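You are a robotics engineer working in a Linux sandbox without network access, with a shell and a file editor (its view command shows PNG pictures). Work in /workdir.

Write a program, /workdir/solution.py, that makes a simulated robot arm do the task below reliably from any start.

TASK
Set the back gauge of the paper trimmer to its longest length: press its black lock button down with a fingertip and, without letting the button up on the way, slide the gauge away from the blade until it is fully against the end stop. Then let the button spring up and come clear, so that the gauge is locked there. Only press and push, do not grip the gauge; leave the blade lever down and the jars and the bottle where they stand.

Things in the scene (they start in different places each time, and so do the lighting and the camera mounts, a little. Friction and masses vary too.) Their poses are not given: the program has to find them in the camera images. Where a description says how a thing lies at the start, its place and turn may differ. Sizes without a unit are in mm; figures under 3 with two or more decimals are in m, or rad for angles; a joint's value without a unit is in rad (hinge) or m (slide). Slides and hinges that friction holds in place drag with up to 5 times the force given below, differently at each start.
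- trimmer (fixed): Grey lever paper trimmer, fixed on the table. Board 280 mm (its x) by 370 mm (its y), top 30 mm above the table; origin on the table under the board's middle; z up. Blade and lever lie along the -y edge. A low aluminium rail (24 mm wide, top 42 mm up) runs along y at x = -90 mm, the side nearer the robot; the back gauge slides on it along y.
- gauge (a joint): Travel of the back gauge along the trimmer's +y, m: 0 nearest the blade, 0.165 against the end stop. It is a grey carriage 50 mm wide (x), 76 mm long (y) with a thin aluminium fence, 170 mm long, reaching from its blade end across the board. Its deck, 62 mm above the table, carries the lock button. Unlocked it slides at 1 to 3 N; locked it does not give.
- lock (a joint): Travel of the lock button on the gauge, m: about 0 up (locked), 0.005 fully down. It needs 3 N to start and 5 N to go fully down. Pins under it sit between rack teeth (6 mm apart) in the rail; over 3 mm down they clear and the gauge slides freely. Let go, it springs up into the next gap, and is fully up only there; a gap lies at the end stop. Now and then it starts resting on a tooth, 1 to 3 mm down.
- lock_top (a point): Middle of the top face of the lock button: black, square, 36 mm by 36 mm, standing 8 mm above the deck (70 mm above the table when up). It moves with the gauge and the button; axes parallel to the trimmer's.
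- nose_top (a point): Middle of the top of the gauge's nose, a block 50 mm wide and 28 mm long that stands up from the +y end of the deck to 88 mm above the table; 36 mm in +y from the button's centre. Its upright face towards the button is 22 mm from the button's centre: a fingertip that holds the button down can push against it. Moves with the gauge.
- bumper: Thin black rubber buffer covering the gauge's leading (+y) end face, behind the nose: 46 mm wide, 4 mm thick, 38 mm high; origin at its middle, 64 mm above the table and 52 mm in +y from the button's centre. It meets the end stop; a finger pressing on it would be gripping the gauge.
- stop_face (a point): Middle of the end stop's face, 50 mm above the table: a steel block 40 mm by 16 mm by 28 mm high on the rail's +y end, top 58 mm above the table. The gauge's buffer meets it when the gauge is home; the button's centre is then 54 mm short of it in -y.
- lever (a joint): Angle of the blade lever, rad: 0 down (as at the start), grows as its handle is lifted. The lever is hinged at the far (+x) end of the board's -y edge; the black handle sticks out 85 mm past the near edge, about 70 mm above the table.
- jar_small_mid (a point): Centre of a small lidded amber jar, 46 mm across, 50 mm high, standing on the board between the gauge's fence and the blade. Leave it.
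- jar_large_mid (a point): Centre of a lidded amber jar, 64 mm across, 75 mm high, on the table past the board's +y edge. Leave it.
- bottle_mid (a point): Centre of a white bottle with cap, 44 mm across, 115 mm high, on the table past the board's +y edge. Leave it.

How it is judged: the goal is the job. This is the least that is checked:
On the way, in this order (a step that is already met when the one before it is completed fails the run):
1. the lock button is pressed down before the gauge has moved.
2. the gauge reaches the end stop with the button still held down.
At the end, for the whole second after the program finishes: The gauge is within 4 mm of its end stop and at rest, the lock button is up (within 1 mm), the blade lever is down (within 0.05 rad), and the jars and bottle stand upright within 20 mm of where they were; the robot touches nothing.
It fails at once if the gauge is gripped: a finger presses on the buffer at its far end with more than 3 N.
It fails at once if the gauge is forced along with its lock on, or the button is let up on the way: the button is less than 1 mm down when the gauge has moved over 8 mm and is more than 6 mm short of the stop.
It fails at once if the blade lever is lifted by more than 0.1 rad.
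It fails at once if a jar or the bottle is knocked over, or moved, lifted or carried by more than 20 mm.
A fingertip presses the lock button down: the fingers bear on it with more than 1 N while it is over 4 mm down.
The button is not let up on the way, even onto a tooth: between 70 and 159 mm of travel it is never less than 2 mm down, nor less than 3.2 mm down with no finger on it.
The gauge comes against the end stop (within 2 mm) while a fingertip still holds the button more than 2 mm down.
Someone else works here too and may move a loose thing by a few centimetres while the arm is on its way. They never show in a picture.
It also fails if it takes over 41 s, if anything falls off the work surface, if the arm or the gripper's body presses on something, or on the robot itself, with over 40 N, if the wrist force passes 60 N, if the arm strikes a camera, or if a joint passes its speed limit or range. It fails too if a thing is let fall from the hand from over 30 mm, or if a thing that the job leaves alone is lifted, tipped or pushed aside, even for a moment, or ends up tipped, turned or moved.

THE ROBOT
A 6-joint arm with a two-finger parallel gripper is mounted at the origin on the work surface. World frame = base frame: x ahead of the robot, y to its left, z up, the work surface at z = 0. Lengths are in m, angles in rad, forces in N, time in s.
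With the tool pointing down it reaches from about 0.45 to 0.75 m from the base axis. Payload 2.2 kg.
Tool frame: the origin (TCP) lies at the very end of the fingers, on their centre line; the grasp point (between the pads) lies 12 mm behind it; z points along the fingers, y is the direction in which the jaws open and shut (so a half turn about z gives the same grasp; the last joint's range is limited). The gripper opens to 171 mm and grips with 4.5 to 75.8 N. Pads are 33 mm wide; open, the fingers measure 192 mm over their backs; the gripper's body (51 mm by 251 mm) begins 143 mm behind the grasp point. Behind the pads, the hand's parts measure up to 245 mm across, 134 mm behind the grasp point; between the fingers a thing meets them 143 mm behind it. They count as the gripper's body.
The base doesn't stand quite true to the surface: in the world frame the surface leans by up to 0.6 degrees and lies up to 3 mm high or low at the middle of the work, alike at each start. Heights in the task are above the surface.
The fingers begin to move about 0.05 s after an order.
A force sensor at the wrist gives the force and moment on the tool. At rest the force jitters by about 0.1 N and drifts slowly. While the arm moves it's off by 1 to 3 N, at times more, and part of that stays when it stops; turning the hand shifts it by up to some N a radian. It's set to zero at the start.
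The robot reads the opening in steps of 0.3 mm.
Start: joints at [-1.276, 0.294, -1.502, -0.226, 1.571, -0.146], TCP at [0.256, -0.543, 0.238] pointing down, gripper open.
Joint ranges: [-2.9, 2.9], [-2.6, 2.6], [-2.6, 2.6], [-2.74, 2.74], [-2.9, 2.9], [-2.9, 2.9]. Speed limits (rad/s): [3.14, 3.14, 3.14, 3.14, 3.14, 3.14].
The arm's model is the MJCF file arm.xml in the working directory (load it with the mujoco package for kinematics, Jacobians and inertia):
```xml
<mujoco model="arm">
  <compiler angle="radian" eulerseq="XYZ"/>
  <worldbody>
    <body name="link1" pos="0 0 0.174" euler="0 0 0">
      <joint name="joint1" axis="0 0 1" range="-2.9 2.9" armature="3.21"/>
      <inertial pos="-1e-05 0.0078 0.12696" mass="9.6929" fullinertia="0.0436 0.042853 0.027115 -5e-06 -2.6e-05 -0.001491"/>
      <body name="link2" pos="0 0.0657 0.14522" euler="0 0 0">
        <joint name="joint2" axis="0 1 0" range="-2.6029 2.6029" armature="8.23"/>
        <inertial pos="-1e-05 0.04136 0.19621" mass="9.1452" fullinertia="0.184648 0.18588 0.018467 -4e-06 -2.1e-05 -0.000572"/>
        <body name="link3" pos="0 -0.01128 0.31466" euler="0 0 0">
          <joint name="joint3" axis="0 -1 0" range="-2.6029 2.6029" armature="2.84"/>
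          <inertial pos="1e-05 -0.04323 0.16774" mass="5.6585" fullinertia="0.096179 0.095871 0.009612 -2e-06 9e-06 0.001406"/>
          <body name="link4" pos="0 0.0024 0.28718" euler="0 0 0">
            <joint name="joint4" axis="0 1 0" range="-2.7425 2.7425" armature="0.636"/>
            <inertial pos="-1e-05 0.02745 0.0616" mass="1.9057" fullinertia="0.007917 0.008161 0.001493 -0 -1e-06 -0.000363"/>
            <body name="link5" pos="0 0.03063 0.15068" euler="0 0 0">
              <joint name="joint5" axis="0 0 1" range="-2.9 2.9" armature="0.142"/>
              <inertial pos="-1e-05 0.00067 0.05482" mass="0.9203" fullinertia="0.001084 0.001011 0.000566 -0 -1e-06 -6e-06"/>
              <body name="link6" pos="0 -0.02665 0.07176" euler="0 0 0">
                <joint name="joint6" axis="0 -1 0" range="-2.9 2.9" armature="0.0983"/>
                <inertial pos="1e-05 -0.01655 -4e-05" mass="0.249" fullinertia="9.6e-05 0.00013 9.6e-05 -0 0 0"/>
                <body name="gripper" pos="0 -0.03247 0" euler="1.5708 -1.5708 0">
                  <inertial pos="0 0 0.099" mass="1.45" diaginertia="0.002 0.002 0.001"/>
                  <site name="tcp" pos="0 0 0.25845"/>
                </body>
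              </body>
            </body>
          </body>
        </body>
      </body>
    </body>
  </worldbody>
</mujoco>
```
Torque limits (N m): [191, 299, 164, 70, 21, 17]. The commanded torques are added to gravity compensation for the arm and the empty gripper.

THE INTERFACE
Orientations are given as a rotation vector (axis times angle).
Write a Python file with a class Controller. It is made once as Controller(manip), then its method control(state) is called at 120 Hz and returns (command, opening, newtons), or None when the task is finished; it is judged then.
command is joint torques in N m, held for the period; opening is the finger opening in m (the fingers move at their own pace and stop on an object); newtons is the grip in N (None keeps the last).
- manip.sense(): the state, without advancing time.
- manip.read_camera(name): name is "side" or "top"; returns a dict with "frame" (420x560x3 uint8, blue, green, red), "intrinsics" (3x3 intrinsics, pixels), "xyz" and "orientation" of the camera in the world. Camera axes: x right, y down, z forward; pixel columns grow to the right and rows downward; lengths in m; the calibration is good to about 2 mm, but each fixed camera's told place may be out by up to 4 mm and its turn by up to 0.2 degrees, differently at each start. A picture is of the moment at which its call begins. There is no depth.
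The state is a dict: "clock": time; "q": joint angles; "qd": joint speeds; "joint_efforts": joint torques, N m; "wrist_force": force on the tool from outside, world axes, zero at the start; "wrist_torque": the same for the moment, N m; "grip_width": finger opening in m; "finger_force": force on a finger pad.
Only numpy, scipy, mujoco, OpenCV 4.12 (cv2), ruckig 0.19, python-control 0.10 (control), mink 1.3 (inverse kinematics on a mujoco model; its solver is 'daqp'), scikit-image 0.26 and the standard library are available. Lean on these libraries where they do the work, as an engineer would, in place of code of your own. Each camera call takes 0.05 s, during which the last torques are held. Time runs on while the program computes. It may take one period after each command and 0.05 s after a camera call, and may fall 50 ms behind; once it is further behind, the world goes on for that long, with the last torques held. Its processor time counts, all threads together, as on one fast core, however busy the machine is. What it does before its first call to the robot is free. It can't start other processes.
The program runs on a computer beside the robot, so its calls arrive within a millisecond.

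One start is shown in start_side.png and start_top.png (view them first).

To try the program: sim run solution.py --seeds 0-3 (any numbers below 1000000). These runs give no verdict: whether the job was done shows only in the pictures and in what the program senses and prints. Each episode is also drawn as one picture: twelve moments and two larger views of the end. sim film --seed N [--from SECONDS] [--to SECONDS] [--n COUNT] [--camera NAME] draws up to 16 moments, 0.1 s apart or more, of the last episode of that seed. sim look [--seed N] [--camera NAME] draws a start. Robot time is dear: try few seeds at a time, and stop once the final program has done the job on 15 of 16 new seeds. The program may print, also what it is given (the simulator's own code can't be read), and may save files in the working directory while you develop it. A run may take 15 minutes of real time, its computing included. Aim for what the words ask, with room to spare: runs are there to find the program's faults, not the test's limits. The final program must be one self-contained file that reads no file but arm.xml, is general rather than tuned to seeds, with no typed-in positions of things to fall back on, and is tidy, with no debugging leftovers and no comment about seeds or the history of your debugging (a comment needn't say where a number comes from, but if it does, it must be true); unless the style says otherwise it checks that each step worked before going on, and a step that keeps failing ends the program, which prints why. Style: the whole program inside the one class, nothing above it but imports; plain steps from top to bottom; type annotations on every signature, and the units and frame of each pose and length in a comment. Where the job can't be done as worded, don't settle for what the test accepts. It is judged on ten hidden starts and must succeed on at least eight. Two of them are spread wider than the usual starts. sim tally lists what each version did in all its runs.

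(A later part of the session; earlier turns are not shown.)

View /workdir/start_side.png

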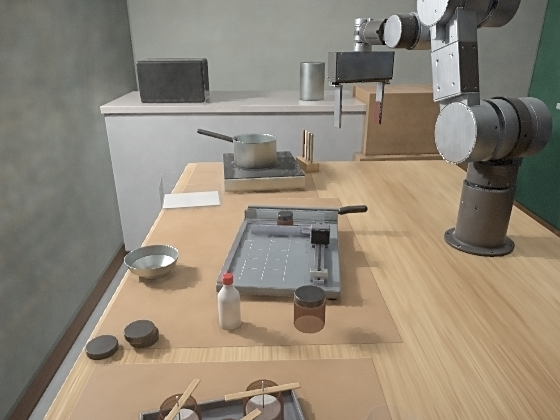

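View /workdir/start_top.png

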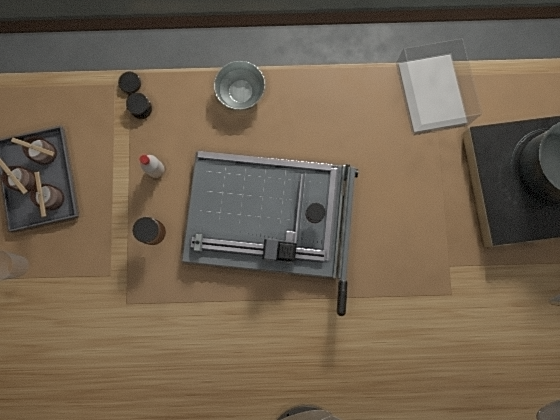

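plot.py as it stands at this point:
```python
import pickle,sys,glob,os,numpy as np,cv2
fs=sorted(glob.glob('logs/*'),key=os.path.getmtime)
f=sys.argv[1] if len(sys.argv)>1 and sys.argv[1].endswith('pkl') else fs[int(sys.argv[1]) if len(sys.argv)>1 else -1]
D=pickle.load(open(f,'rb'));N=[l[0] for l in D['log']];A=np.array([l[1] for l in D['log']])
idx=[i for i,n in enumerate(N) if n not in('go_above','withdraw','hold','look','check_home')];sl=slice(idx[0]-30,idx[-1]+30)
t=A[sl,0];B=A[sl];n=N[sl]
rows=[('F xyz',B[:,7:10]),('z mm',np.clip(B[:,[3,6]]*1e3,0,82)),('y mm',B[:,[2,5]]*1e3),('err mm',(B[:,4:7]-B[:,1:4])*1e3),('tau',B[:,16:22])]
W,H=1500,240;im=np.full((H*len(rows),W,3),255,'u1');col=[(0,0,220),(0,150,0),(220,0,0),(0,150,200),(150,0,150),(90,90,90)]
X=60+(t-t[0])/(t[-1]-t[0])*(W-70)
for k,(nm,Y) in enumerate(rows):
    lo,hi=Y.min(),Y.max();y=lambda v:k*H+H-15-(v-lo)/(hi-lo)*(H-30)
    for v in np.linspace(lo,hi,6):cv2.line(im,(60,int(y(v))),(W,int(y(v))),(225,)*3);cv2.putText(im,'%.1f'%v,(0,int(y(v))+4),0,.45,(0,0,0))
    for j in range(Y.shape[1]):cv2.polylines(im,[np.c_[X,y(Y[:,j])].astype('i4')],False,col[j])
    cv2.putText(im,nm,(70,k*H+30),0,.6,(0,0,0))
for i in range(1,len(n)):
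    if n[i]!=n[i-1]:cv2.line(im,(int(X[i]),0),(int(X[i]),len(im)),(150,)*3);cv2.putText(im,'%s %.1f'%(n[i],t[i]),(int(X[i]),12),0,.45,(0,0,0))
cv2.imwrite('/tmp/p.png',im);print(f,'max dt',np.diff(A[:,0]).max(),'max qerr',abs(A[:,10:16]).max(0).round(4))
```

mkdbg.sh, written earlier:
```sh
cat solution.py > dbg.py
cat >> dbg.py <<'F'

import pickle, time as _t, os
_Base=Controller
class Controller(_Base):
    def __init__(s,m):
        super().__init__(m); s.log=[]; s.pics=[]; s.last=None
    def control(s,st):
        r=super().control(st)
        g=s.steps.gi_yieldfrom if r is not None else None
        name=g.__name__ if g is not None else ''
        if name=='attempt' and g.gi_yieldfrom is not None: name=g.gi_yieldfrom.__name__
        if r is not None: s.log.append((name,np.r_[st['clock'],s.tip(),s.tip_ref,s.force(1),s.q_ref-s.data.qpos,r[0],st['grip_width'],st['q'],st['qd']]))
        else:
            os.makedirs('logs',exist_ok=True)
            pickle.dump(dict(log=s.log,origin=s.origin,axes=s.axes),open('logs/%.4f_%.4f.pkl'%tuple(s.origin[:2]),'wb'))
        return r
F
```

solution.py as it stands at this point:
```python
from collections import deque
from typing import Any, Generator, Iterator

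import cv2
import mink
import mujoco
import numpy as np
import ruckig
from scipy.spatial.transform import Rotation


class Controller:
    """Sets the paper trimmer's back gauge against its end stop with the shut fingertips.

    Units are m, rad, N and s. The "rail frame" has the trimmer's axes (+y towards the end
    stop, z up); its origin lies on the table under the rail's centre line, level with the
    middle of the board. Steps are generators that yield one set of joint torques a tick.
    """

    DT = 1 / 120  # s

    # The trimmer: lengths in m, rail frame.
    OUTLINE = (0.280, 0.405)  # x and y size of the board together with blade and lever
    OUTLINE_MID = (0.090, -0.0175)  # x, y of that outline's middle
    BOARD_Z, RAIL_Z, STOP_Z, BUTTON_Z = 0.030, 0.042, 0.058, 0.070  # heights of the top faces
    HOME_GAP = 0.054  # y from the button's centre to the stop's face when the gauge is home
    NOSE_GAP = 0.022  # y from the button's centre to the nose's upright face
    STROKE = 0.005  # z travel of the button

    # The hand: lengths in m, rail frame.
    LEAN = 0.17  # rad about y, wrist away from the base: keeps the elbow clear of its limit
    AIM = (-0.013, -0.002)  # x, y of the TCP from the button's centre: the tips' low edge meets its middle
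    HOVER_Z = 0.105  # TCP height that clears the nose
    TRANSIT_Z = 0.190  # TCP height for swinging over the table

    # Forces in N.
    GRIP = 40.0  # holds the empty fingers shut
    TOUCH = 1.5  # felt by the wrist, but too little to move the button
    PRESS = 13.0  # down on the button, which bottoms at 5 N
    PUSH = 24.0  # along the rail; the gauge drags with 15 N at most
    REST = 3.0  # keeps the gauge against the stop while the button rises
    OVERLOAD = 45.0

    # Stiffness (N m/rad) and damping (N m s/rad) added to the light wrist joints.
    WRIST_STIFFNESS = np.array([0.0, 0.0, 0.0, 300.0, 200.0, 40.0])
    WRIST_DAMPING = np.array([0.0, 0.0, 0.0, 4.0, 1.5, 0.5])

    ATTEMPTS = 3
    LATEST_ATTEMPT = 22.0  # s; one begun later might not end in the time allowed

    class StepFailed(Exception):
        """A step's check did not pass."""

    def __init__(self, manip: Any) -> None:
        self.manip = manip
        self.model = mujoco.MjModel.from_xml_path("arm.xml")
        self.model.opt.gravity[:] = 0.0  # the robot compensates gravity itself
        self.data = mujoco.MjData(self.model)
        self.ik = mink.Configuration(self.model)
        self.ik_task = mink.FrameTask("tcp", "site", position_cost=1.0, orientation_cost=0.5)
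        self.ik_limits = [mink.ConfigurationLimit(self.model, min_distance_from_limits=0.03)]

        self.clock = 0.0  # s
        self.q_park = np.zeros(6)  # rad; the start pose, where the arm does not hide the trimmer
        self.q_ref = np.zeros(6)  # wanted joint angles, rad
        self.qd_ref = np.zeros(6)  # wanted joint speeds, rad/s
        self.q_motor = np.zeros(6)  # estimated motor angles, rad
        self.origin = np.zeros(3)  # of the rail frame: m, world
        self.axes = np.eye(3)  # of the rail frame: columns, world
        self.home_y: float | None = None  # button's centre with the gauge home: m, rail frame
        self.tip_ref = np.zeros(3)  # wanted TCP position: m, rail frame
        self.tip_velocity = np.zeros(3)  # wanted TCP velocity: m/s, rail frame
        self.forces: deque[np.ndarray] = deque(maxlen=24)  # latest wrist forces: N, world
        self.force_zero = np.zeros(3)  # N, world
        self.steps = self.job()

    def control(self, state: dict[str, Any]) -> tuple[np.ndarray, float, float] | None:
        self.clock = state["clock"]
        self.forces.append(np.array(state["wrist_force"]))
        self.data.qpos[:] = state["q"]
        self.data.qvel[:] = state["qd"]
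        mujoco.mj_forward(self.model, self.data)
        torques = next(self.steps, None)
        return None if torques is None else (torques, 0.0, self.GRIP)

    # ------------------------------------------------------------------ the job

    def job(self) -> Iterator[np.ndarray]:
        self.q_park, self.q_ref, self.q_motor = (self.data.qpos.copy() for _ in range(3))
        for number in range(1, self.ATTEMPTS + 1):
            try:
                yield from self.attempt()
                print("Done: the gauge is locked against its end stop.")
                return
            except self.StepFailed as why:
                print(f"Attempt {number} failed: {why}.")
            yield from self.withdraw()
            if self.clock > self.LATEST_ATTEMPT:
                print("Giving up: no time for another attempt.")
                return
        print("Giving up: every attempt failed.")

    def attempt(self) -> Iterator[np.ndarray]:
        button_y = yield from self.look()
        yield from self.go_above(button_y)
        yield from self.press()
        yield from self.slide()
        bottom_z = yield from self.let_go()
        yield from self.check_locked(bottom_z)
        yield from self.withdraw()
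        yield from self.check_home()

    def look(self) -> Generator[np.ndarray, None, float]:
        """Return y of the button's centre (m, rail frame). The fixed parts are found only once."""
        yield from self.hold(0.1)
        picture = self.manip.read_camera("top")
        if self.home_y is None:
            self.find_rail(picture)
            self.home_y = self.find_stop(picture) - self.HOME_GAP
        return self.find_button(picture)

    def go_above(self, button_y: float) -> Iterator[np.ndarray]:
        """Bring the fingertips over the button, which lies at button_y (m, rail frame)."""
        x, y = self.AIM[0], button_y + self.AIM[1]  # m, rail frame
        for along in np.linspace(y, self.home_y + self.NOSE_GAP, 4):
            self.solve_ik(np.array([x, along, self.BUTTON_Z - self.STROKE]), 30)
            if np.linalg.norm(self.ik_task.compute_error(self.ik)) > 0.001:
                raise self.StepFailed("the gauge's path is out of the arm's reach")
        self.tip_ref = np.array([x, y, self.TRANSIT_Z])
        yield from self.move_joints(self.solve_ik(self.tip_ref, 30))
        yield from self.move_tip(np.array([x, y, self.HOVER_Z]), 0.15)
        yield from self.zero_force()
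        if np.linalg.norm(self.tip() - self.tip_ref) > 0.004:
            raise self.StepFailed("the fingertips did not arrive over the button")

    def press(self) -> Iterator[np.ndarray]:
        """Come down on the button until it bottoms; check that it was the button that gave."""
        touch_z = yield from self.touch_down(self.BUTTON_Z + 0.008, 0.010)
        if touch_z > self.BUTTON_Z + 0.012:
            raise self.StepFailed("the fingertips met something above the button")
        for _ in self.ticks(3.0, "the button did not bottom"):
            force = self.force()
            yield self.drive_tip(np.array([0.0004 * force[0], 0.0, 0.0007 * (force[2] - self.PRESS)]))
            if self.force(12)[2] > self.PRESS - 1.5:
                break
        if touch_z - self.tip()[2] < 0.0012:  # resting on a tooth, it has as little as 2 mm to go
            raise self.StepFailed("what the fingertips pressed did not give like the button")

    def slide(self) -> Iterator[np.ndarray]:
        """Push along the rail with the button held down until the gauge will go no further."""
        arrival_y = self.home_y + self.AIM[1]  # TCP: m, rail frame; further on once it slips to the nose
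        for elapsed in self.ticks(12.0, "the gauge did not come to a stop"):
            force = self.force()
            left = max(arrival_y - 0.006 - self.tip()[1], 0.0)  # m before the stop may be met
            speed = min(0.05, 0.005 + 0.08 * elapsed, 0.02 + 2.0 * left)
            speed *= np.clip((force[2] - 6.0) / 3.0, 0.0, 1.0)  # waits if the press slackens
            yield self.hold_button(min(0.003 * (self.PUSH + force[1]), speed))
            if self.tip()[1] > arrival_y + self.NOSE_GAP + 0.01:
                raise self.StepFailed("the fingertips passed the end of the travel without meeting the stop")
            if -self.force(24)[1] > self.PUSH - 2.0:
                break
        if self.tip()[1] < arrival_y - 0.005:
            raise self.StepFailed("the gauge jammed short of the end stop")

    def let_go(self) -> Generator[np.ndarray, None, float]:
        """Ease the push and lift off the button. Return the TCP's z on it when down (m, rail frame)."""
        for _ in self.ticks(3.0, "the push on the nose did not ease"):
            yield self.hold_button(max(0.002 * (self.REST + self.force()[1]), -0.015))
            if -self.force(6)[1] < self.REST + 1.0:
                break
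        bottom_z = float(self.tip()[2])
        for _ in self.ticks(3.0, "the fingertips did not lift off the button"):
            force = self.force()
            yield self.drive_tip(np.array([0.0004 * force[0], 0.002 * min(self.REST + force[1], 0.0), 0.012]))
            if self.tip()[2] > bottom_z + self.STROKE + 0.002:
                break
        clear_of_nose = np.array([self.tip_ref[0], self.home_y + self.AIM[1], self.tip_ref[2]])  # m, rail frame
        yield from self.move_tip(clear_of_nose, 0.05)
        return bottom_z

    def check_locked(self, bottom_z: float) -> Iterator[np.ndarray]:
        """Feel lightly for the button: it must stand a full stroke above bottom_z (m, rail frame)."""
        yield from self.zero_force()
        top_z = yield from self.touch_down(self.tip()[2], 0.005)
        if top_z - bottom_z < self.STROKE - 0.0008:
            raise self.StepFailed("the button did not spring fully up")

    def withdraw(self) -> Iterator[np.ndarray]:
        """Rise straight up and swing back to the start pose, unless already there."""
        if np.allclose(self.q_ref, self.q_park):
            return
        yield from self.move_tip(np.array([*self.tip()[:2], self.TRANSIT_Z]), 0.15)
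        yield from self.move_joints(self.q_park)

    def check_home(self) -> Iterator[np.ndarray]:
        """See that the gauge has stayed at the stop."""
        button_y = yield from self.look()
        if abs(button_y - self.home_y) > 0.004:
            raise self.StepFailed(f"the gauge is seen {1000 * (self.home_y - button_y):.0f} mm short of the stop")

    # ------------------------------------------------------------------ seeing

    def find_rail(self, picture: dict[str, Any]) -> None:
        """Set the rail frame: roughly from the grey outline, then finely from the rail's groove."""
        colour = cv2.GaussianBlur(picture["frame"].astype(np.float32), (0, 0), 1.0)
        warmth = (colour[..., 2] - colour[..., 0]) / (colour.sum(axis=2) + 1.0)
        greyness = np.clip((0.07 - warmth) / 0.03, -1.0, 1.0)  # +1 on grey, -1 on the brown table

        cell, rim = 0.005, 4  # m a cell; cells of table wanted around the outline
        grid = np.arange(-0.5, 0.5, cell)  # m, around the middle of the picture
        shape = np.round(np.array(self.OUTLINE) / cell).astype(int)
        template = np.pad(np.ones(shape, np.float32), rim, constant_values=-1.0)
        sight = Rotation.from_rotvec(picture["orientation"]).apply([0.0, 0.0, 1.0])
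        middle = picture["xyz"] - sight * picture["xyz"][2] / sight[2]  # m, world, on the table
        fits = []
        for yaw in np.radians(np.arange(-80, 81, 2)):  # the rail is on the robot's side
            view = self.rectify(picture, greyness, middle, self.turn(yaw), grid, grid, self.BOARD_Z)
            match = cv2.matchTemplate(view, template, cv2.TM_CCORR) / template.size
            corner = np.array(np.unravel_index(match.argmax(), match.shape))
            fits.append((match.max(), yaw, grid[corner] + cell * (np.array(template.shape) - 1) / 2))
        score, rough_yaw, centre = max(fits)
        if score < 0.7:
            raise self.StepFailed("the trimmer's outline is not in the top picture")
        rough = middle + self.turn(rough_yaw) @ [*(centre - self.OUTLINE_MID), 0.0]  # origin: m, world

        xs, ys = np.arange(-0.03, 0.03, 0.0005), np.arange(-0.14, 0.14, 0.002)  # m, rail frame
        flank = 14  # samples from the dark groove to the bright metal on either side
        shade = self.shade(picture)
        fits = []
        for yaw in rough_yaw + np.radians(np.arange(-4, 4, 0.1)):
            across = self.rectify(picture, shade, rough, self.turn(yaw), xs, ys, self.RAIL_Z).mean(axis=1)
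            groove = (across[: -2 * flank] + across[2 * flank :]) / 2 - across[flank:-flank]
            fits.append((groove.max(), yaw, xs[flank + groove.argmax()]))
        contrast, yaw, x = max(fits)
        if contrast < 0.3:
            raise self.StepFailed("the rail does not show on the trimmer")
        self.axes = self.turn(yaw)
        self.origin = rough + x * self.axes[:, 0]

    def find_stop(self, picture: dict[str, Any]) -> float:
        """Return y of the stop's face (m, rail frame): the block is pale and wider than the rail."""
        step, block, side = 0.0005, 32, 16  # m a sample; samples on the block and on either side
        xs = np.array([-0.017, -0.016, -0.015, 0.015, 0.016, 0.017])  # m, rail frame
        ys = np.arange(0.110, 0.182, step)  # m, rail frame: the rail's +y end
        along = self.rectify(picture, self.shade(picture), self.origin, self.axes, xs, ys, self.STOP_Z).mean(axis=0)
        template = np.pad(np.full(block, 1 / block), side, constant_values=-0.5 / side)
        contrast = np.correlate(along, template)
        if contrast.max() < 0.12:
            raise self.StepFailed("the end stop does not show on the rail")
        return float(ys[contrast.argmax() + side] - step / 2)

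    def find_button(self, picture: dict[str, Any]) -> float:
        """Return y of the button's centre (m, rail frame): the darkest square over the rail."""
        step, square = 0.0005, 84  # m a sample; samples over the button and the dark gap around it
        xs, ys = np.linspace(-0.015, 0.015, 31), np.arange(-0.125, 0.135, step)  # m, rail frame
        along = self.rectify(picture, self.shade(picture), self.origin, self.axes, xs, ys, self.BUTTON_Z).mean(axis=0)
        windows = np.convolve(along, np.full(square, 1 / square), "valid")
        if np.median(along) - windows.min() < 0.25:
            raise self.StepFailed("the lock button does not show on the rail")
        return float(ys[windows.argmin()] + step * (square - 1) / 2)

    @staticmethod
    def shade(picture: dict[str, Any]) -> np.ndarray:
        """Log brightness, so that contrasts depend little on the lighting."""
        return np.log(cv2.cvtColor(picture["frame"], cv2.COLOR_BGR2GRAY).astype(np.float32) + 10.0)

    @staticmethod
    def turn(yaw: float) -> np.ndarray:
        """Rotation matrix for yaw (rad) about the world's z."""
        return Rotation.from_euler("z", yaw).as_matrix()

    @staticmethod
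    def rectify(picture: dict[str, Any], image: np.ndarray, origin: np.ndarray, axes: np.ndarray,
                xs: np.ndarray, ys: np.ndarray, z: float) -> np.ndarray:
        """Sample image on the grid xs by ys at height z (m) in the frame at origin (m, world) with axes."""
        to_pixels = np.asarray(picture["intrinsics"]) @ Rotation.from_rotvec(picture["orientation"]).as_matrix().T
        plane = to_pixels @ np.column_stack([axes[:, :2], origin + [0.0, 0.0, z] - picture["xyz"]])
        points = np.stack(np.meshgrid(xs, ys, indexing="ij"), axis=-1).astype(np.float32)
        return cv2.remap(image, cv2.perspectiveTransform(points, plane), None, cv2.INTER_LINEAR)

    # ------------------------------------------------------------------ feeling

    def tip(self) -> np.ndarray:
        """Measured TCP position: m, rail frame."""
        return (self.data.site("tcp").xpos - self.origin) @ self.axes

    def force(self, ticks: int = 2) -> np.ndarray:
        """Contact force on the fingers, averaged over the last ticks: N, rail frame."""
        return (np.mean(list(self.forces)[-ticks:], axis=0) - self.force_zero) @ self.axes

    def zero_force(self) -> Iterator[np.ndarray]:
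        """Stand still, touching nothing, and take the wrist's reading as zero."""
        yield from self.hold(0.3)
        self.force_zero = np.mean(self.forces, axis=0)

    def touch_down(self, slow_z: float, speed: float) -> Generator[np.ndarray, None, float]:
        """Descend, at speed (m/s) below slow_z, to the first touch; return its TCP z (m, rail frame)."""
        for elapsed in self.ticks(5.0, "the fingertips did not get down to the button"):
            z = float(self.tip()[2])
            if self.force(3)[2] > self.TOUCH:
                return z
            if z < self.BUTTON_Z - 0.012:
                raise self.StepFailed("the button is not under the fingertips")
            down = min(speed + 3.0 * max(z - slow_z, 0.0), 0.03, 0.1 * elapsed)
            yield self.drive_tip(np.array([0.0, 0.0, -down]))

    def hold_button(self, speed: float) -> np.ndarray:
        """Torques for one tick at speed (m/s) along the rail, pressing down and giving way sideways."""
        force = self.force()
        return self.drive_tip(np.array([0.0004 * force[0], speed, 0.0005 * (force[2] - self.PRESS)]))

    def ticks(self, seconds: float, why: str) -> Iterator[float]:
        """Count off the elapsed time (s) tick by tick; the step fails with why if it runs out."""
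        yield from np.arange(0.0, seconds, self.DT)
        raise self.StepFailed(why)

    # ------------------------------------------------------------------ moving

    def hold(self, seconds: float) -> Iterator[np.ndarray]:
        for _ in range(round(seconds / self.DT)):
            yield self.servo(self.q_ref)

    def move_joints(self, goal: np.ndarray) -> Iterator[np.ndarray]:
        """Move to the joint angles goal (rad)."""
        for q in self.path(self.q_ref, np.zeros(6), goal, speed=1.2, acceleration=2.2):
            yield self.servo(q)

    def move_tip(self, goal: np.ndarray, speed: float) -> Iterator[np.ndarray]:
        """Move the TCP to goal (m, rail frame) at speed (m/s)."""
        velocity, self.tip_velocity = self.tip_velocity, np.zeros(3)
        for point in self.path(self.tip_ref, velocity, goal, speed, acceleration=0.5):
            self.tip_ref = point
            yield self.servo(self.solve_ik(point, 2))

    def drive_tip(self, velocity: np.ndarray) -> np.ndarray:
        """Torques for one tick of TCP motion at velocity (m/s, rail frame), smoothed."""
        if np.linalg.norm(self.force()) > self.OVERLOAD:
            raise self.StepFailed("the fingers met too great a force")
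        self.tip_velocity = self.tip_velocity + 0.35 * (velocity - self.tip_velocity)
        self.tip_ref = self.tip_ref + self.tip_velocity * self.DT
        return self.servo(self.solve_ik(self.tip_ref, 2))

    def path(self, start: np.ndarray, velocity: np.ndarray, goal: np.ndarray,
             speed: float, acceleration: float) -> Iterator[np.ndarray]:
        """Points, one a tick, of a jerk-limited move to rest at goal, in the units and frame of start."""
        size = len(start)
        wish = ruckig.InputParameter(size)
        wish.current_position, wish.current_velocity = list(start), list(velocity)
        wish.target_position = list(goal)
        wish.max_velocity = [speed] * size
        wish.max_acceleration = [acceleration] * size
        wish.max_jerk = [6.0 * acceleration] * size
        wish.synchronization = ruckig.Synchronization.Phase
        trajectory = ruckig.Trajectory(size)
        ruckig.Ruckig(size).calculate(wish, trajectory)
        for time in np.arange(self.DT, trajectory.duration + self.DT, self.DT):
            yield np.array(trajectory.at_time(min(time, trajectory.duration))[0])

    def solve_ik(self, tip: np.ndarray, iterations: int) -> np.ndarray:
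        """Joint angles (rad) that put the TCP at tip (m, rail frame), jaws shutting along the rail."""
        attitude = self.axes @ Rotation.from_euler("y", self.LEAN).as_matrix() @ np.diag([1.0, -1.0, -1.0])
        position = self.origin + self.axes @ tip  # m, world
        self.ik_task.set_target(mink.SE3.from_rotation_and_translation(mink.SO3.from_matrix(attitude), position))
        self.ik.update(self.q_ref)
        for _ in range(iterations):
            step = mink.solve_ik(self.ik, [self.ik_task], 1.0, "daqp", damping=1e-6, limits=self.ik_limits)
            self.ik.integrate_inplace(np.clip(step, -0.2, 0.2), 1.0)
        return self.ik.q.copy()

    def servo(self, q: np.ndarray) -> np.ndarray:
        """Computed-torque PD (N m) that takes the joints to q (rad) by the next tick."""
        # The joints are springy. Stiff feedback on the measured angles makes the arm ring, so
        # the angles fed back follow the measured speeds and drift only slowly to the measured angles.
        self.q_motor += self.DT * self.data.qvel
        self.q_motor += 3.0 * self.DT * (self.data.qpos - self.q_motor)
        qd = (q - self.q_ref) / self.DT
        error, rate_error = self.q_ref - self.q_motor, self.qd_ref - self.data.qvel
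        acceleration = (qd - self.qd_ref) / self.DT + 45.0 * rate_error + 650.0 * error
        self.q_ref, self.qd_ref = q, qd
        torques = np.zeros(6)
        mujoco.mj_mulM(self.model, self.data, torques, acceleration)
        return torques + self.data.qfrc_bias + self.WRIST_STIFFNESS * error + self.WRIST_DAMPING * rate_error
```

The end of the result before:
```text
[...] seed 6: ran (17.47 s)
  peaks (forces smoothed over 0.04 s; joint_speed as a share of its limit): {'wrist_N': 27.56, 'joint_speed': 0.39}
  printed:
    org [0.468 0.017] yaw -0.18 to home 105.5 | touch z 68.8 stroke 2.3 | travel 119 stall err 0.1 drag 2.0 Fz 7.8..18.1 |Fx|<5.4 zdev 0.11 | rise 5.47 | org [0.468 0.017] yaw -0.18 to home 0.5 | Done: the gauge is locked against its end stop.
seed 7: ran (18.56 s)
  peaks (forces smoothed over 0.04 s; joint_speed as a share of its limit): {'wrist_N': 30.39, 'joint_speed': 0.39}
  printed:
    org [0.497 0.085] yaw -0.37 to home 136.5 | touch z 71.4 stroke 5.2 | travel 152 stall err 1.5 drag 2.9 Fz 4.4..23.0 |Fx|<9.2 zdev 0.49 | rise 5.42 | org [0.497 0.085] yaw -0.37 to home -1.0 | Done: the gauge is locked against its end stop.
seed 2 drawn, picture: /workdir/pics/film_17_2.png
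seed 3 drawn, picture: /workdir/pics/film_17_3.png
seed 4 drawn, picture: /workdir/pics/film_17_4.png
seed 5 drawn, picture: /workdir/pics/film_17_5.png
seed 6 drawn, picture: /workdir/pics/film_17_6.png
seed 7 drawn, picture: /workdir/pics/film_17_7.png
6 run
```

```bash
cd /workdir; python plot.py logs/0.497*.pkl
```

View /tmp/p.png

View /workdir/pics/film_17_7.png

```text
logs/0.4974_0.0846.pkl max dt 0.05829999999999999 max qerr [0.0127 0.0037 0.0049 0.0077 0.0196 0.0068]
```

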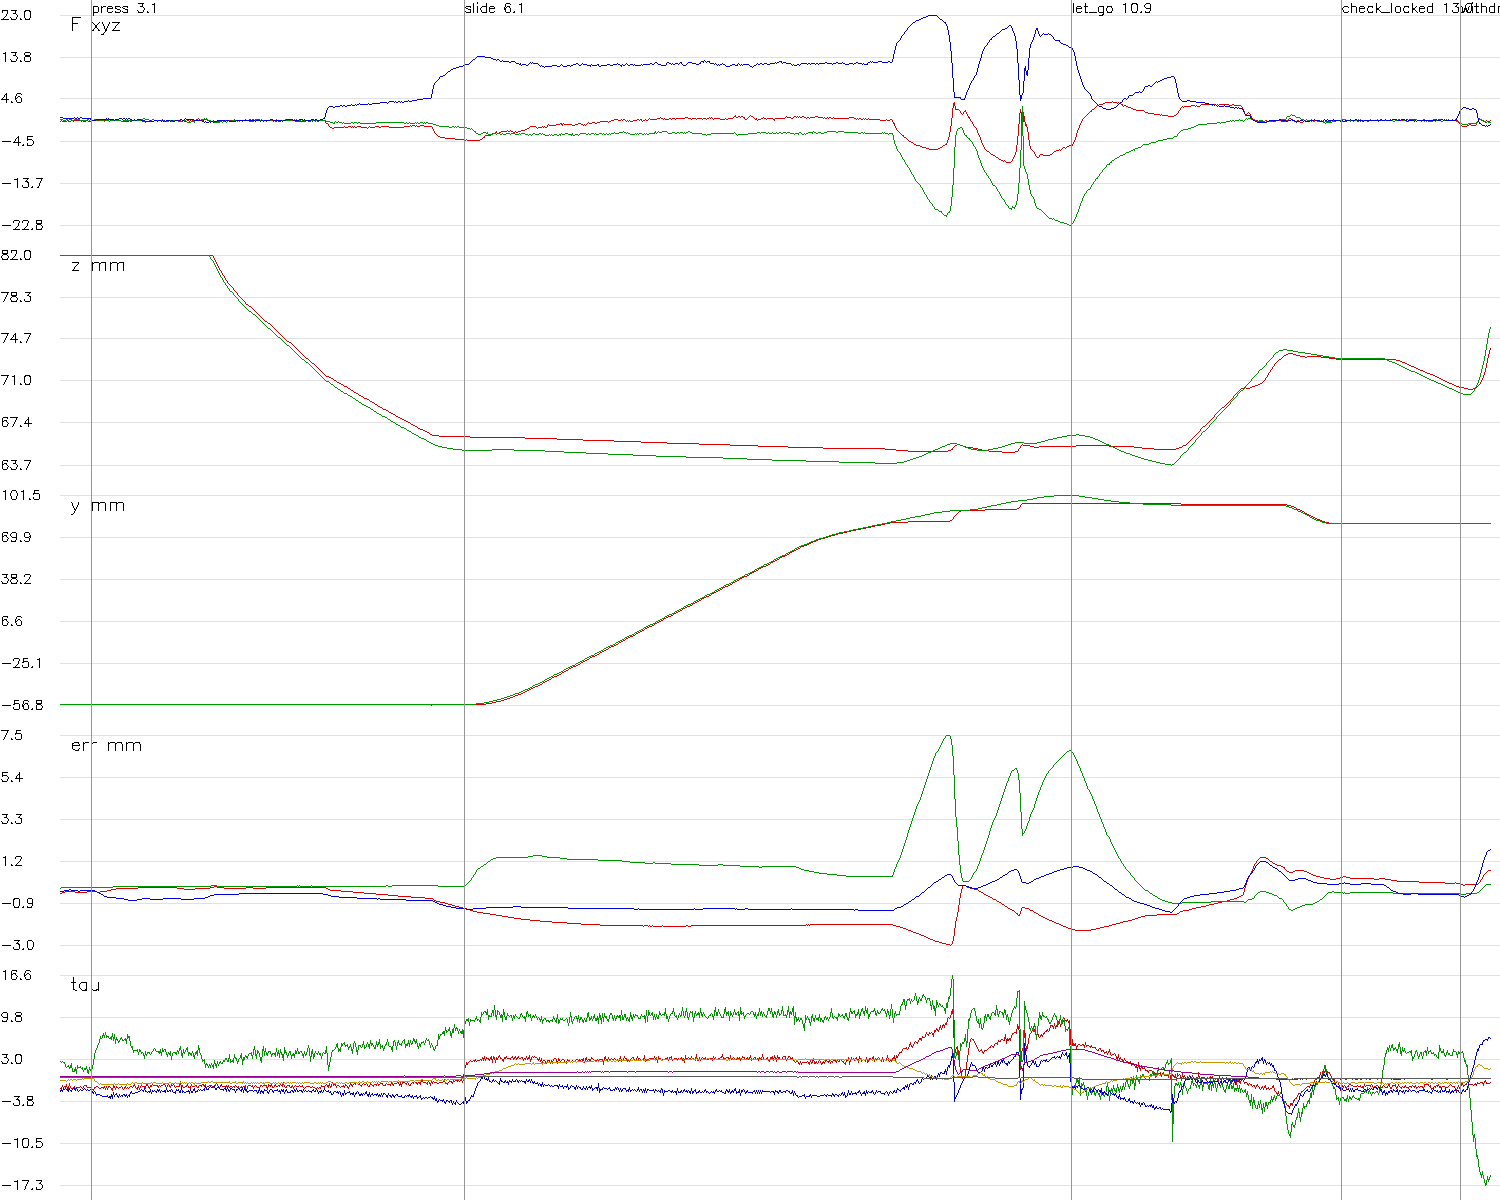

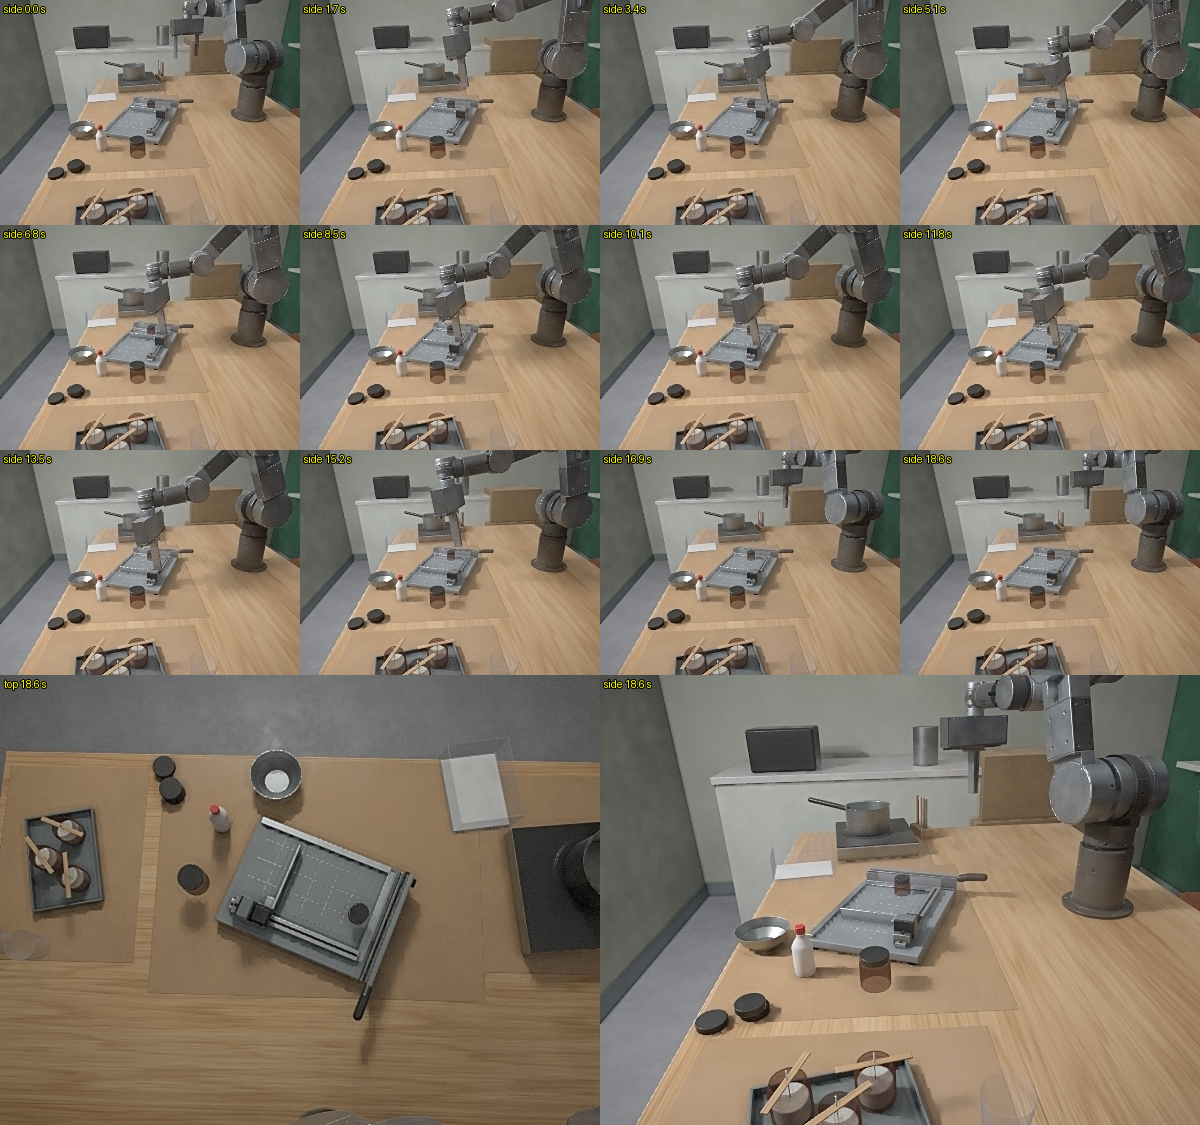

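```bash
cd /workdir; python - <<'E'
s=open('solution.py').read()
def rep(a,b):
    global s
    assert s.count(a)==1,a
    s=s.replace(a,b)
rep('''        force = self.force()
        return self.drive_tip(np.array([0.0004 * force[0], speed, 0.0005 * (force[2] - self.PRESS)]))
''','''        force = self.force()
        velocity = np.array([0.0004 * force[0], speed, 0.0004 * (force[2] - self.PRESS)])  # m/s, rail frame

        # Held back along the rail, the arm also gives in x and z. Moving the target with that
        # give keeps the press steady when the push builds up or the fingertips slip.
        jacobian = np.zeros((3, 6))
        mujoco.mj_jacSite(self.model, self.data, jacobian, None, self.model.site("tcp").id)
        jacobian = self.axes.T @ jacobian
        stiffness = self.STIFFNESS * self.inertia() + np.diag(self.WRIST_STIFFNESS)
        give = jacobian @ np.linalg.solve(stiffness, jacobian[1])  # m per N of push, rail frame
        held_back = speed - jacobian[1] @ self.data.qvel  # m/s
        velocity[[0, 2]] += held_back * give[[0, 2]] / give[1]
        return self.drive_tip(velocity)
''')
rep('''        acceleration = (qd - self.qd_ref) / self.DT + 45.0 * rate_error + 650.0 * error
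        self.q_ref, self.qd_ref = q, qd
        torques = np.zeros(6)
        mujoco.mj_mulM(self.model, self.data, torques, acceleration)
        return torques + self.data.qfrc_bias + self.WRIST_STIFFNESS * error + self.WRIST_DAMPING * rate_error
''','''        acceleration = (qd - self.qd_ref) / self.DT + self.DAMPING * rate_error + self.STIFFNESS * error
        self.q_ref, self.qd_ref = q, qd
        wrist = self.WRIST_STIFFNESS * error + self.WRIST_DAMPING * rate_error
        return self.inertia() @ acceleration + self.data.qfrc_bias + wrist

    def inertia(self) -> np.ndarray:
        """The arm's joint-space inertia matrix, kg m^2."""
        matrix = np.zeros((6, 6))
        mujoco.mj_fullM(self.model, self.data, matrix)
        return matrix
''')
rep('''    # Stiffness (N m/rad) and damping (N m s/rad) added to the light wrist joints.
    WRIST_STIFFNESS = np.array([0.0, 0.0, 0.0, 300.0, 200.0, 40.0])
    WRIST_DAMPING = np.array([0.0, 0.0, 0.0, 4.0, 1.5, 0.5])
''','''    # The joint servo: gains per unit of inertia, and some more for the light wrist joints.
    STIFFNESS, DAMPING = 650.0, 45.0  # 1/s^2, 1/s
    WRIST_STIFFNESS = np.array([0.0, 0.0, 0.0, 300.0, 200.0, 40.0])  # N m/rad
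    WRIST_DAMPING = np.array([0.0, 0.0, 0.0, 4.0, 1.5, 0.5])  # N m s/rad
''')
open('solution.py','w').write(s)
E
sh mkdbg.sh; sim run dbg.py --seeds 7;  python plot.py logs/0.497*.pkl
```

View /tmp/p.png

```text
seed 7: ran (18.43 s)
  peaks (forces smoothed over 0.04 s; joint_speed as a share of its limit): {'wrist_N': 28.56, 'joint_speed': 0.39}
  printed:
    org [0.497 0.085] yaw -0.37 to home 136.5 | touch z 71.4 stroke 5.2 | travel 151 stall err 1.5 drag 2.9 Fz 4.7..20.4 |Fx|<8.4 zdev 0.53 | rise 5.43 | org [0.497 0.085] yaw -0.37 to home -1.0 | Done: the gauge is locked against its end stop.
seed 7 drawn, picture: /workdir/pics/film_18_7.png
1 run
logs/0.4974_0.0846.pkl max dt 0.05829999999999999 max qerr [0.0127 0.0037 0.0049 0.0077 0.0199 0.0068]
```

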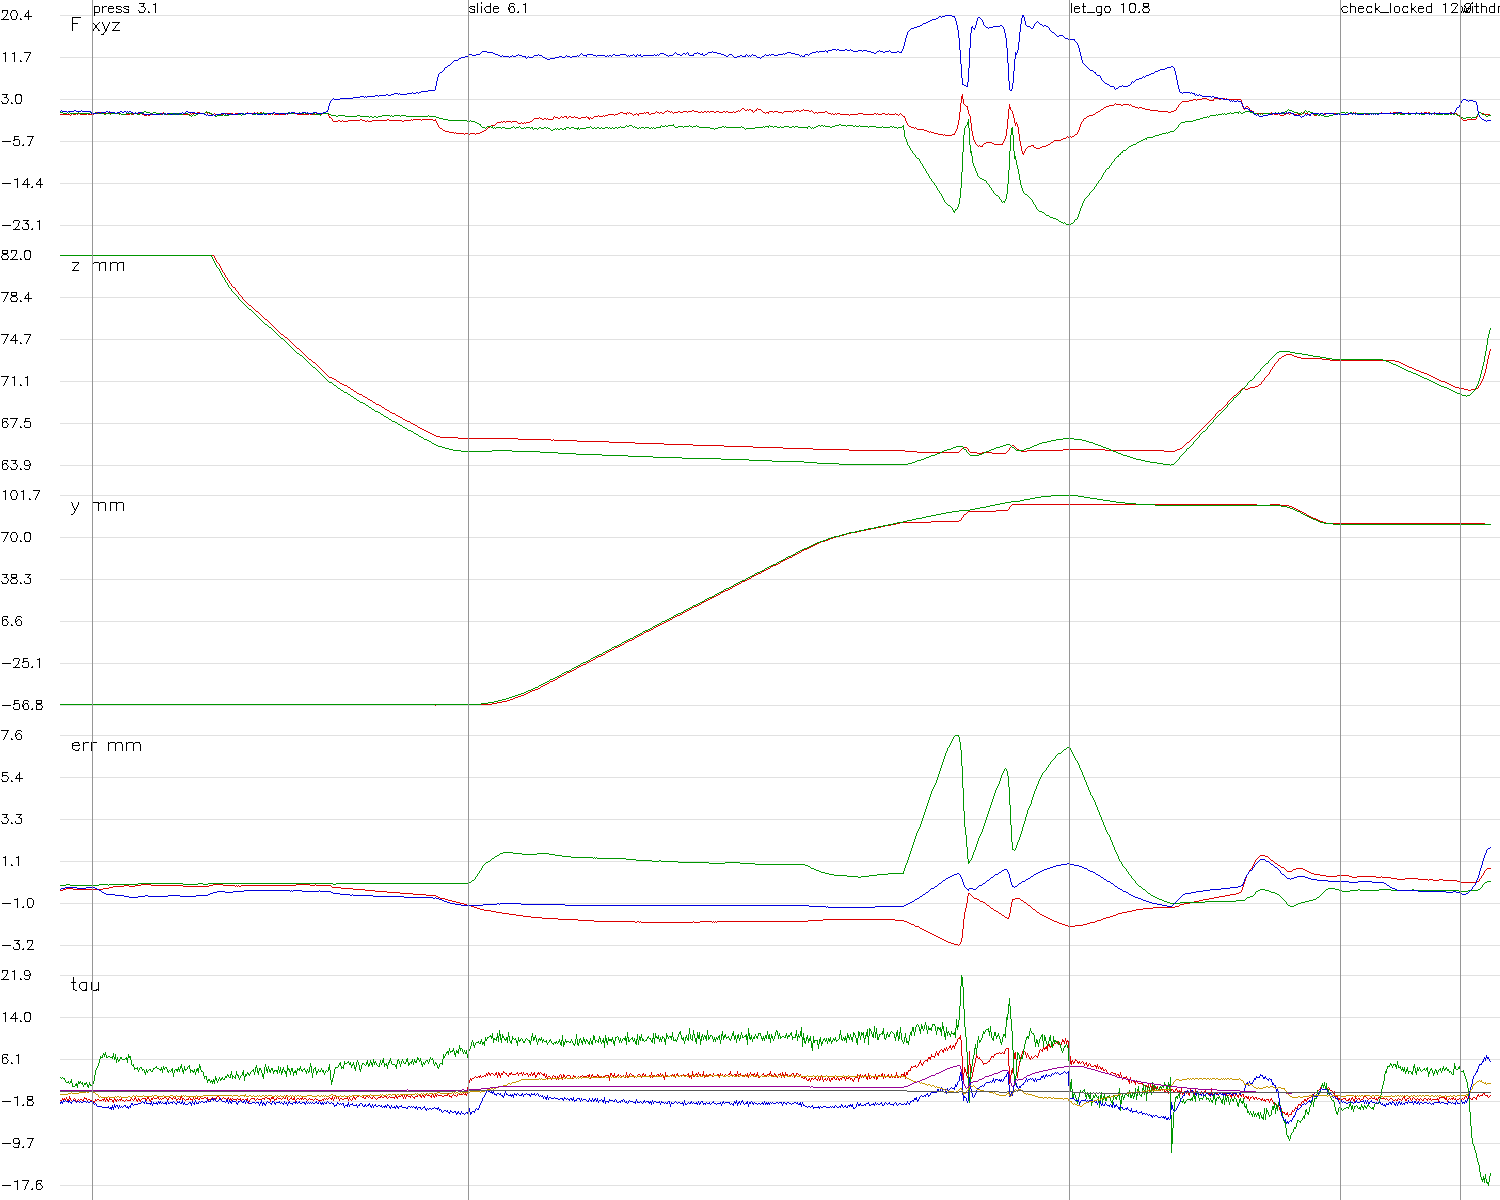

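```bash
cd /workdir; python - <<'E'
s=open('solution.py').read()
def rep(a,b):
    global s
    assert s.count(a)==1,a
    s=s.replace(a,b)
rep('''    PUSH = 24.0  # along the rail; the gauge drags with 15 N at most
''','''    MOST_DRAG = 15.0  # of the unlocked gauge
    PUSH = 9.0  # along the rail, over and above the drag
''')
rep('''        for elapsed in self.ticks(12.0''','''        drag = self.MOST_DRAG  # N, until it has been felt
        for elapsed in self.ticks(12.0''')
rep('''            yield self.hold_button(min(0.003 * (self.PUSH + force[1]), speed))
''','''            if elapsed > 1.0 and 0.005 < left < 0.015:
                drag = min(-self.force(24)[1], self.MOST_DRAG)
            yield self.hold_button(min(0.004 * (drag + self.PUSH + force[1]), speed))
''')
rep("> self.PUSH - 2.0:","> drag + self.PUSH - 1.5:")
open('solution.py','w').write(s)
E
sh mkdbg.sh; sim run dbg.py --seeds 7; python plot.py logs/0.497*.pkl;  sim run dbg.py --seeds 10-13
cat > stress.py <<'E'
import pickle,glob,numpy as np,cv2
from solution import Controller
from scipy.spatial.transform import Rotation as R
rng=np.random.default_rng(0);bad=0;E=[]
for f in sorted(glob.glob('data/*')):
    p=pickle.load(open(f,'rb'))['top'];c=Controller(None);c.find_rail(p);s0=c.origin+c.axes[:,1]*c.find_stop(p);b0=c.origin+c.axes[:,1]*c.find_button(p);a0=c.axes
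    for k in range(15):
        Q=R.from_euler('z',rng.uniform(-.7,.7));t=np.r_[rng.uniform(-.1,.1,2),0]
        g=rng.uniform(.5,1.6)*rng.uniform(.92,1.08,3)
        q=dict(p,xyz=Q.apply(p['xyz'])+t,orientation=(Q*R.from_rotvec(p['orientation'])).as_rotvec(),frame=np.clip(p['frame']*g+rng.normal(0,3,p['frame'].shape),0,255).astype('u1'))
        try:
            c.find_rail(q);s=c.origin+c.axes[:,1]*c.find_stop(q);b=c.origin+c.axes[:,1]*c.find_button(q)
            E.append([np.linalg.norm(s-Q.apply(s0)-t)*1e3,np.linalg.norm(b-Q.apply(b0)-t)*1e3,np.degrees(R.from_matrix(c.axes.T@Q.as_matrix()@a0).magnitude())])
        except c.StepFailed as e: print(f,g.round(2),e)
print(len(E),np.max(E,0))
c=Controller(None);c.q_ref=np.array([-1.276, 0.294, -1.502, -0.226, 1.571, -0.146]);worst=[]
for cx in(.47,.49,.62):
 for cy in(-.14,0,.14):
  for yaw in(-.6,0,.6):
    c.axes=c.turn(yaw);c.origin=np.array([cx,cy,0])-.09*c.axes[:,0];r=[]
    for y in np.linspace(-.085,.105,5):
        q=c.solve_ik(np.array([-.013,y,.065]),30);r.append((np.linalg.norm(c.ik_task.compute_error(c.ik)),q[2],np.linalg.norm((c.origin+c.axes[:,1]*y)[:2])))
    r=np.array(r)
    if r[:,1].min()<-2.45 or r[:,0].max()>1e-4:print(cx,cy,yaw,r[:,0].max().round(4),r[:,1].min().round(2),r[:,2].min().round(3))
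E
python stress.py
```

View /tmp/p.png

```text
seed 7: ran (17.0 s)
  peaks (forces smoothed over 0.04 s; joint_speed as a share of its limit): {'wrist_N': 20.68, 'joint_speed': 0.39}
  printed:
    org [0.497 0.085] yaw -0.37 to home 136.5 | touch z 71.4 stroke 5.2 | travel 138 stall err -12.0 drag 2.9 Fz 11.2..17.9 |Fx|<4.3 zdev 0.09 | rise 5.34 | org [0.497 0.085] yaw -0.37 to home -1.0 | Done: the gauge is locked against its end stop.
seed 7 drawn, picture: /workdir/pics/film_19_7.png
1 run
logs/0.4974_0.0846.pkl max dt 0.05829999999999999 max qerr [0.0127 0.0036 0.0049 0.0077 0.0103 0.0068]
seed 10: ran (16.82 s)
  peaks (forces smoothed over 0.04 s; joint_speed as a share of its limit): {'wrist_N': 19.59, 'joint_speed': 0.39}
  printed:
    org [0.462 0.071] yaw -0.20 to home 124.5 | touch z 71.5 stroke 5.2 | travel 126 stall err -11.9 drag 3.0 Fz 11.8..16.0 |Fx|<4.4 zdev 0.07 | rise 5.35 | org [0.462 0.071] yaw -0.20 to home -0.0 | Done: the gauge is locked against its end stop.
seed 11: ran (16.85 s, 0.05 s of it while the program computed)
  peaks (forces smoothed over 0.04 s; joint_speed as a share of its limit): {'wrist_N': 19.58, 'joint_speed': 0.39}
  printed:
    org [ 0.445 -0.006] yaw -0.28 to home 143.5 | touch z 72.2 stroke 5.2 | travel 144 stall err -12.8 drag 3.9 Fz 11.1..15.9 |Fx|<4.3 zdev 0.05 | rise 5.32 | org [ 0.445 -0.006] yaw -0.28 to home 0.5 | Done: the gauge is locked against its end stop.
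seed 12: ran (17.27 s)
  peaks (forces smoothed over 0.04 s; joint_speed as a share of its limit): {'wrist_N': 19.49, 'joint_speed': 0.39}
  printed:
    org [0.5   0.177] yaw -0.13 to home 131.5 | touch z 68.0 stroke 2.4 | travel 135 stall err -10.3 drag 2.0 Fz 11.4..17.0 |Fx|<4.8 zdev 0.08 | rise 5.35 | org [0.5   0.177] yaw -0.13 to home -1.5 | Done: the gauge is locked against its end stop.
seed 13: ran (17.26 s)
  peaks (forces smoothed over 0.04 s; joint_speed as a share of its limit): {'wrist_N': 17.45, 'joint_speed': 0.39}
  printed:
    org [0.436 0.076] yaw 0.32 to home 146.0 | touch z 68.7 stroke 2.4 | travel 147 stall err -12.3 drag 2.5 Fz 10.6..13.6 |Fx|<4.1 zdev 0.06 | rise 5.39 | org [0.436 0.076] yaw 0.32 to home -0.5 | Done: the gauge is locked against its end stop.
seed 10 drawn, picture: /workdir/pics/film_23_10.png
seed 11 drawn, picture: /workdir/pics/film_23_11.png
seed 12 drawn, picture: /workdir/pics/film_23_12.png
seed 13 drawn, picture: /workdir/pics/film_23_13.png
4 run
120 [0.53066121 0.68315687 0.16386076]
0.47 -0.14 0.6 0.0051 -2.57 0.352
0.47 0 -0.6 0.0 -2.54 0.348
0.47 0 0.6 0.0024 -2.57 0.338
0.47 0.14 -0.6 0.0 -2.52 0.368
0.49 -0.14 0.6 0.0 -2.52 0.371
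0.49 0 -0.6 0.0 -2.47 0.368
0.49 0 0.6 0.0 -2.52 0.358
0.49 0.14 -0.6 0.0 -2.46 0.387
```

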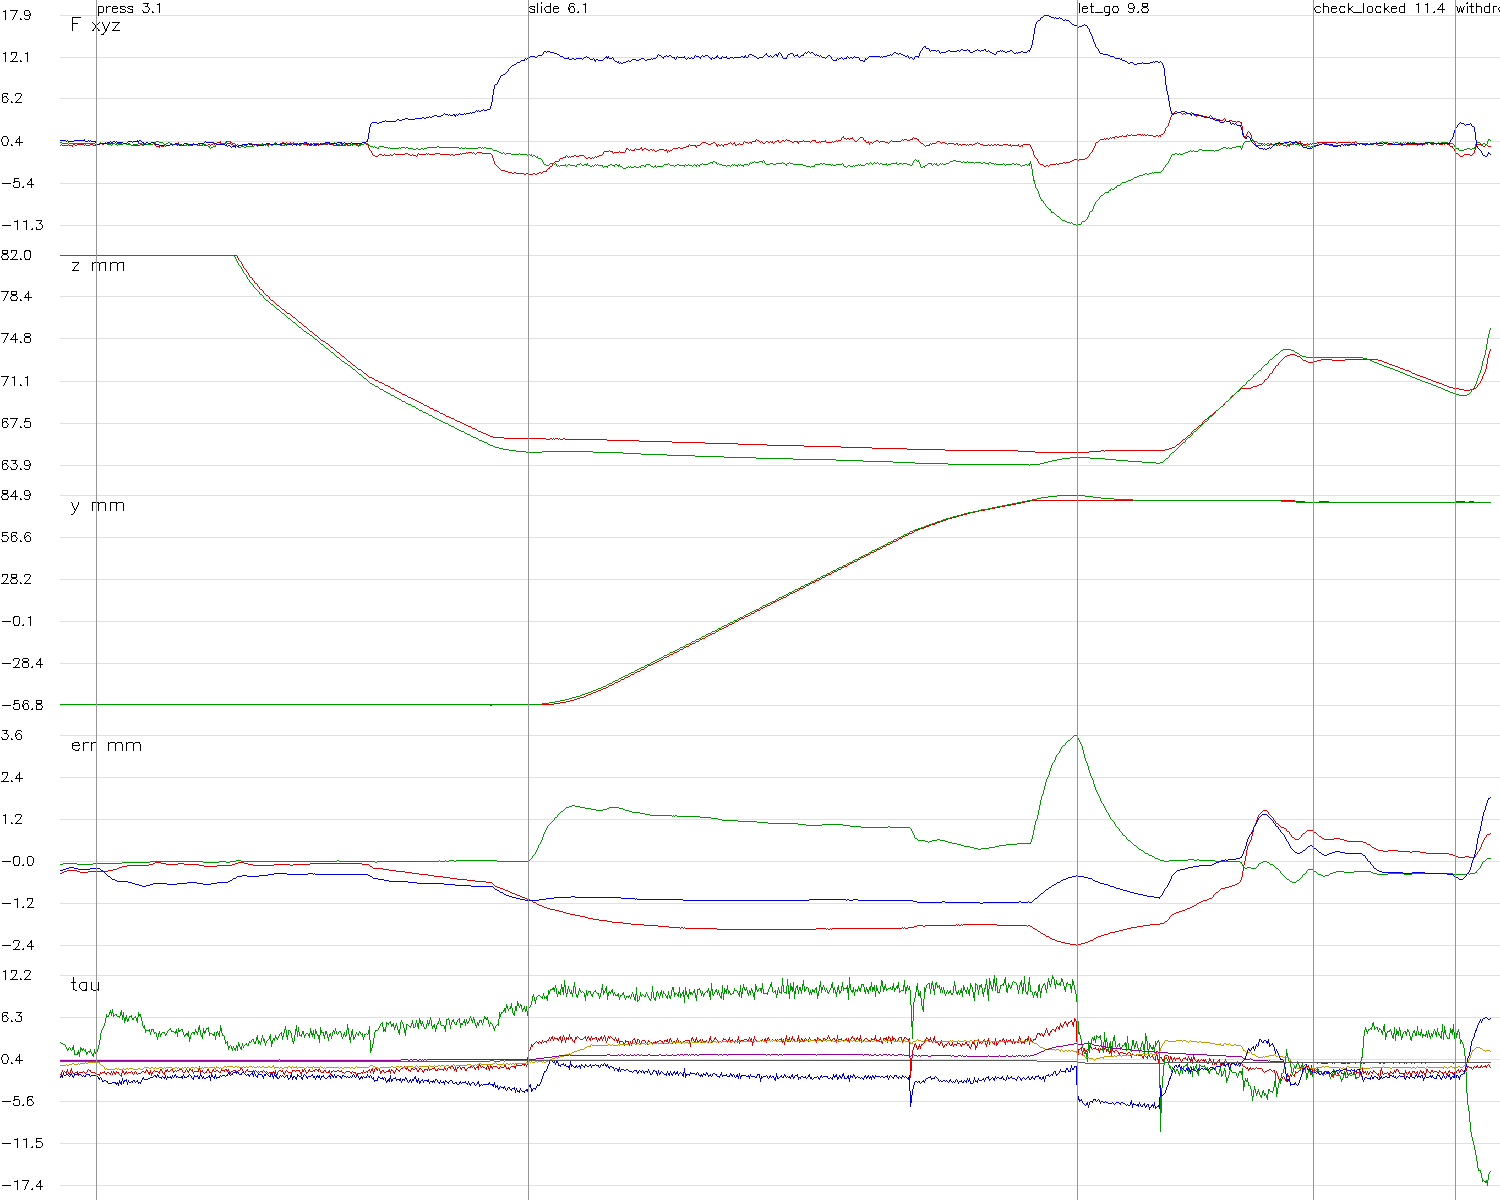

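```bash
cd /workdir; python - <<'E'
s=open('solution.py').read()
def rep(a,b):
    global s
    assert s.count(a)==1,a
    s=s.replace(a,b)
rep('''                print("Done: the gauge is locked against its end stop.")
''','')
rep('''        yield from self.slide()
''','''        least_press = yield from self.slide()
''')
rep('''        yield from self.check_locked(bottom_z)
''','''        rise = yield from self.check_locked(bottom_z)
''')
rep('''        yield from self.check_home()
''','''        yield from self.check_home()
        print(f"Done: the gauge is locked at its end stop. The button was held with at least "
              f"{least_press:.1f} N on the way and sprang up {1000 * rise:.1f} mm.")
''')
rep('''    def slide(self) -> Iterator[np.ndarray]:
        """Push along the rail with the button held down until the gauge will go no further."""
''','''    def slide(self) -> Generator[np.ndarray, None, float]:
        """Push the gauge, button held down, until it goes no further. Return the least press felt (N)."""
''')
rep('''        for elapsed in self.ticks(12.0, "the gauge did not come to a stop"):
            force = self.force()
''','''        least_press = self.PRESS
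        for elapsed in self.ticks(12.0, "the gauge did not come to a stop"):
            force = self.force()
            least_press = min(least_press, float(force[2]))
''')
rep('''jammed short of the end stop")
''','''jammed short of the end stop")
        return least_press
''')
rep('''    def check_locked(self, bottom_z: float) -> Iterator[np.ndarray]:
        """Feel lightly for the button: it must stand a full stroke above bottom_z (m, rail frame)."""
''','''    def check_locked(self, bottom_z: float) -> Generator[np.ndarray, None, float]:
        """Feel lightly for the button. Return its rise (m) above bottom_z (m, rail frame): a full stroke."""
''')
rep('''spring fully up")
''','''spring fully up")
        return top_z - bottom_z
''')
open('solution.py','w').write(s)
open('fault1.py','w').write(s+'''
_B=Controller
class Controller(_B):
    n=0
    def find_button(s,p):
        s.n+=1
        return super().find_button(p)+(0.03 if s.n==1 else 0)
''')
open('fault2.py','w').write(s+'''
_B=Controller
class Controller(_B):
    n=0
    def check_locked(s,b):
        s.n+=1
        return (yield from super().check_locked(b+(0.003 if s.n==1 else 0)))
''')
E
sim run fault1.py --seeds 11; sim run fault2.py --seeds 13
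```

```text
seed 11: stopped at 3.83 s: the force at the wrist passed 60 N (3.83 s)
  peaks (forces smoothed over 0.04 s; joint_speed as a share of its limit): {'wrist_N': 63.3, 'joint_speed': 0.39}
  printed:
    Attempt 1 failed: the fingertips met something above the button.
seed 11 drawn, picture: /workdir/pics/film_24_11.png
1 run
seed 13: ran (31.45 s)
  peaks (forces smoothed over 0.04 s; joint_speed as a share of its limit): {'wrist_N': 27.36, 'joint_speed': 0.39}
  printed:
    Attempt 1 failed: the button did not spring fully up.
    Done: the gauge is locked at its end stop. The button was held with at least 10.1 N on the way and sprang up 5.5 mm.
seed 13 drawn, picture: /workdir/pics/film_25_13.png
1 run
```

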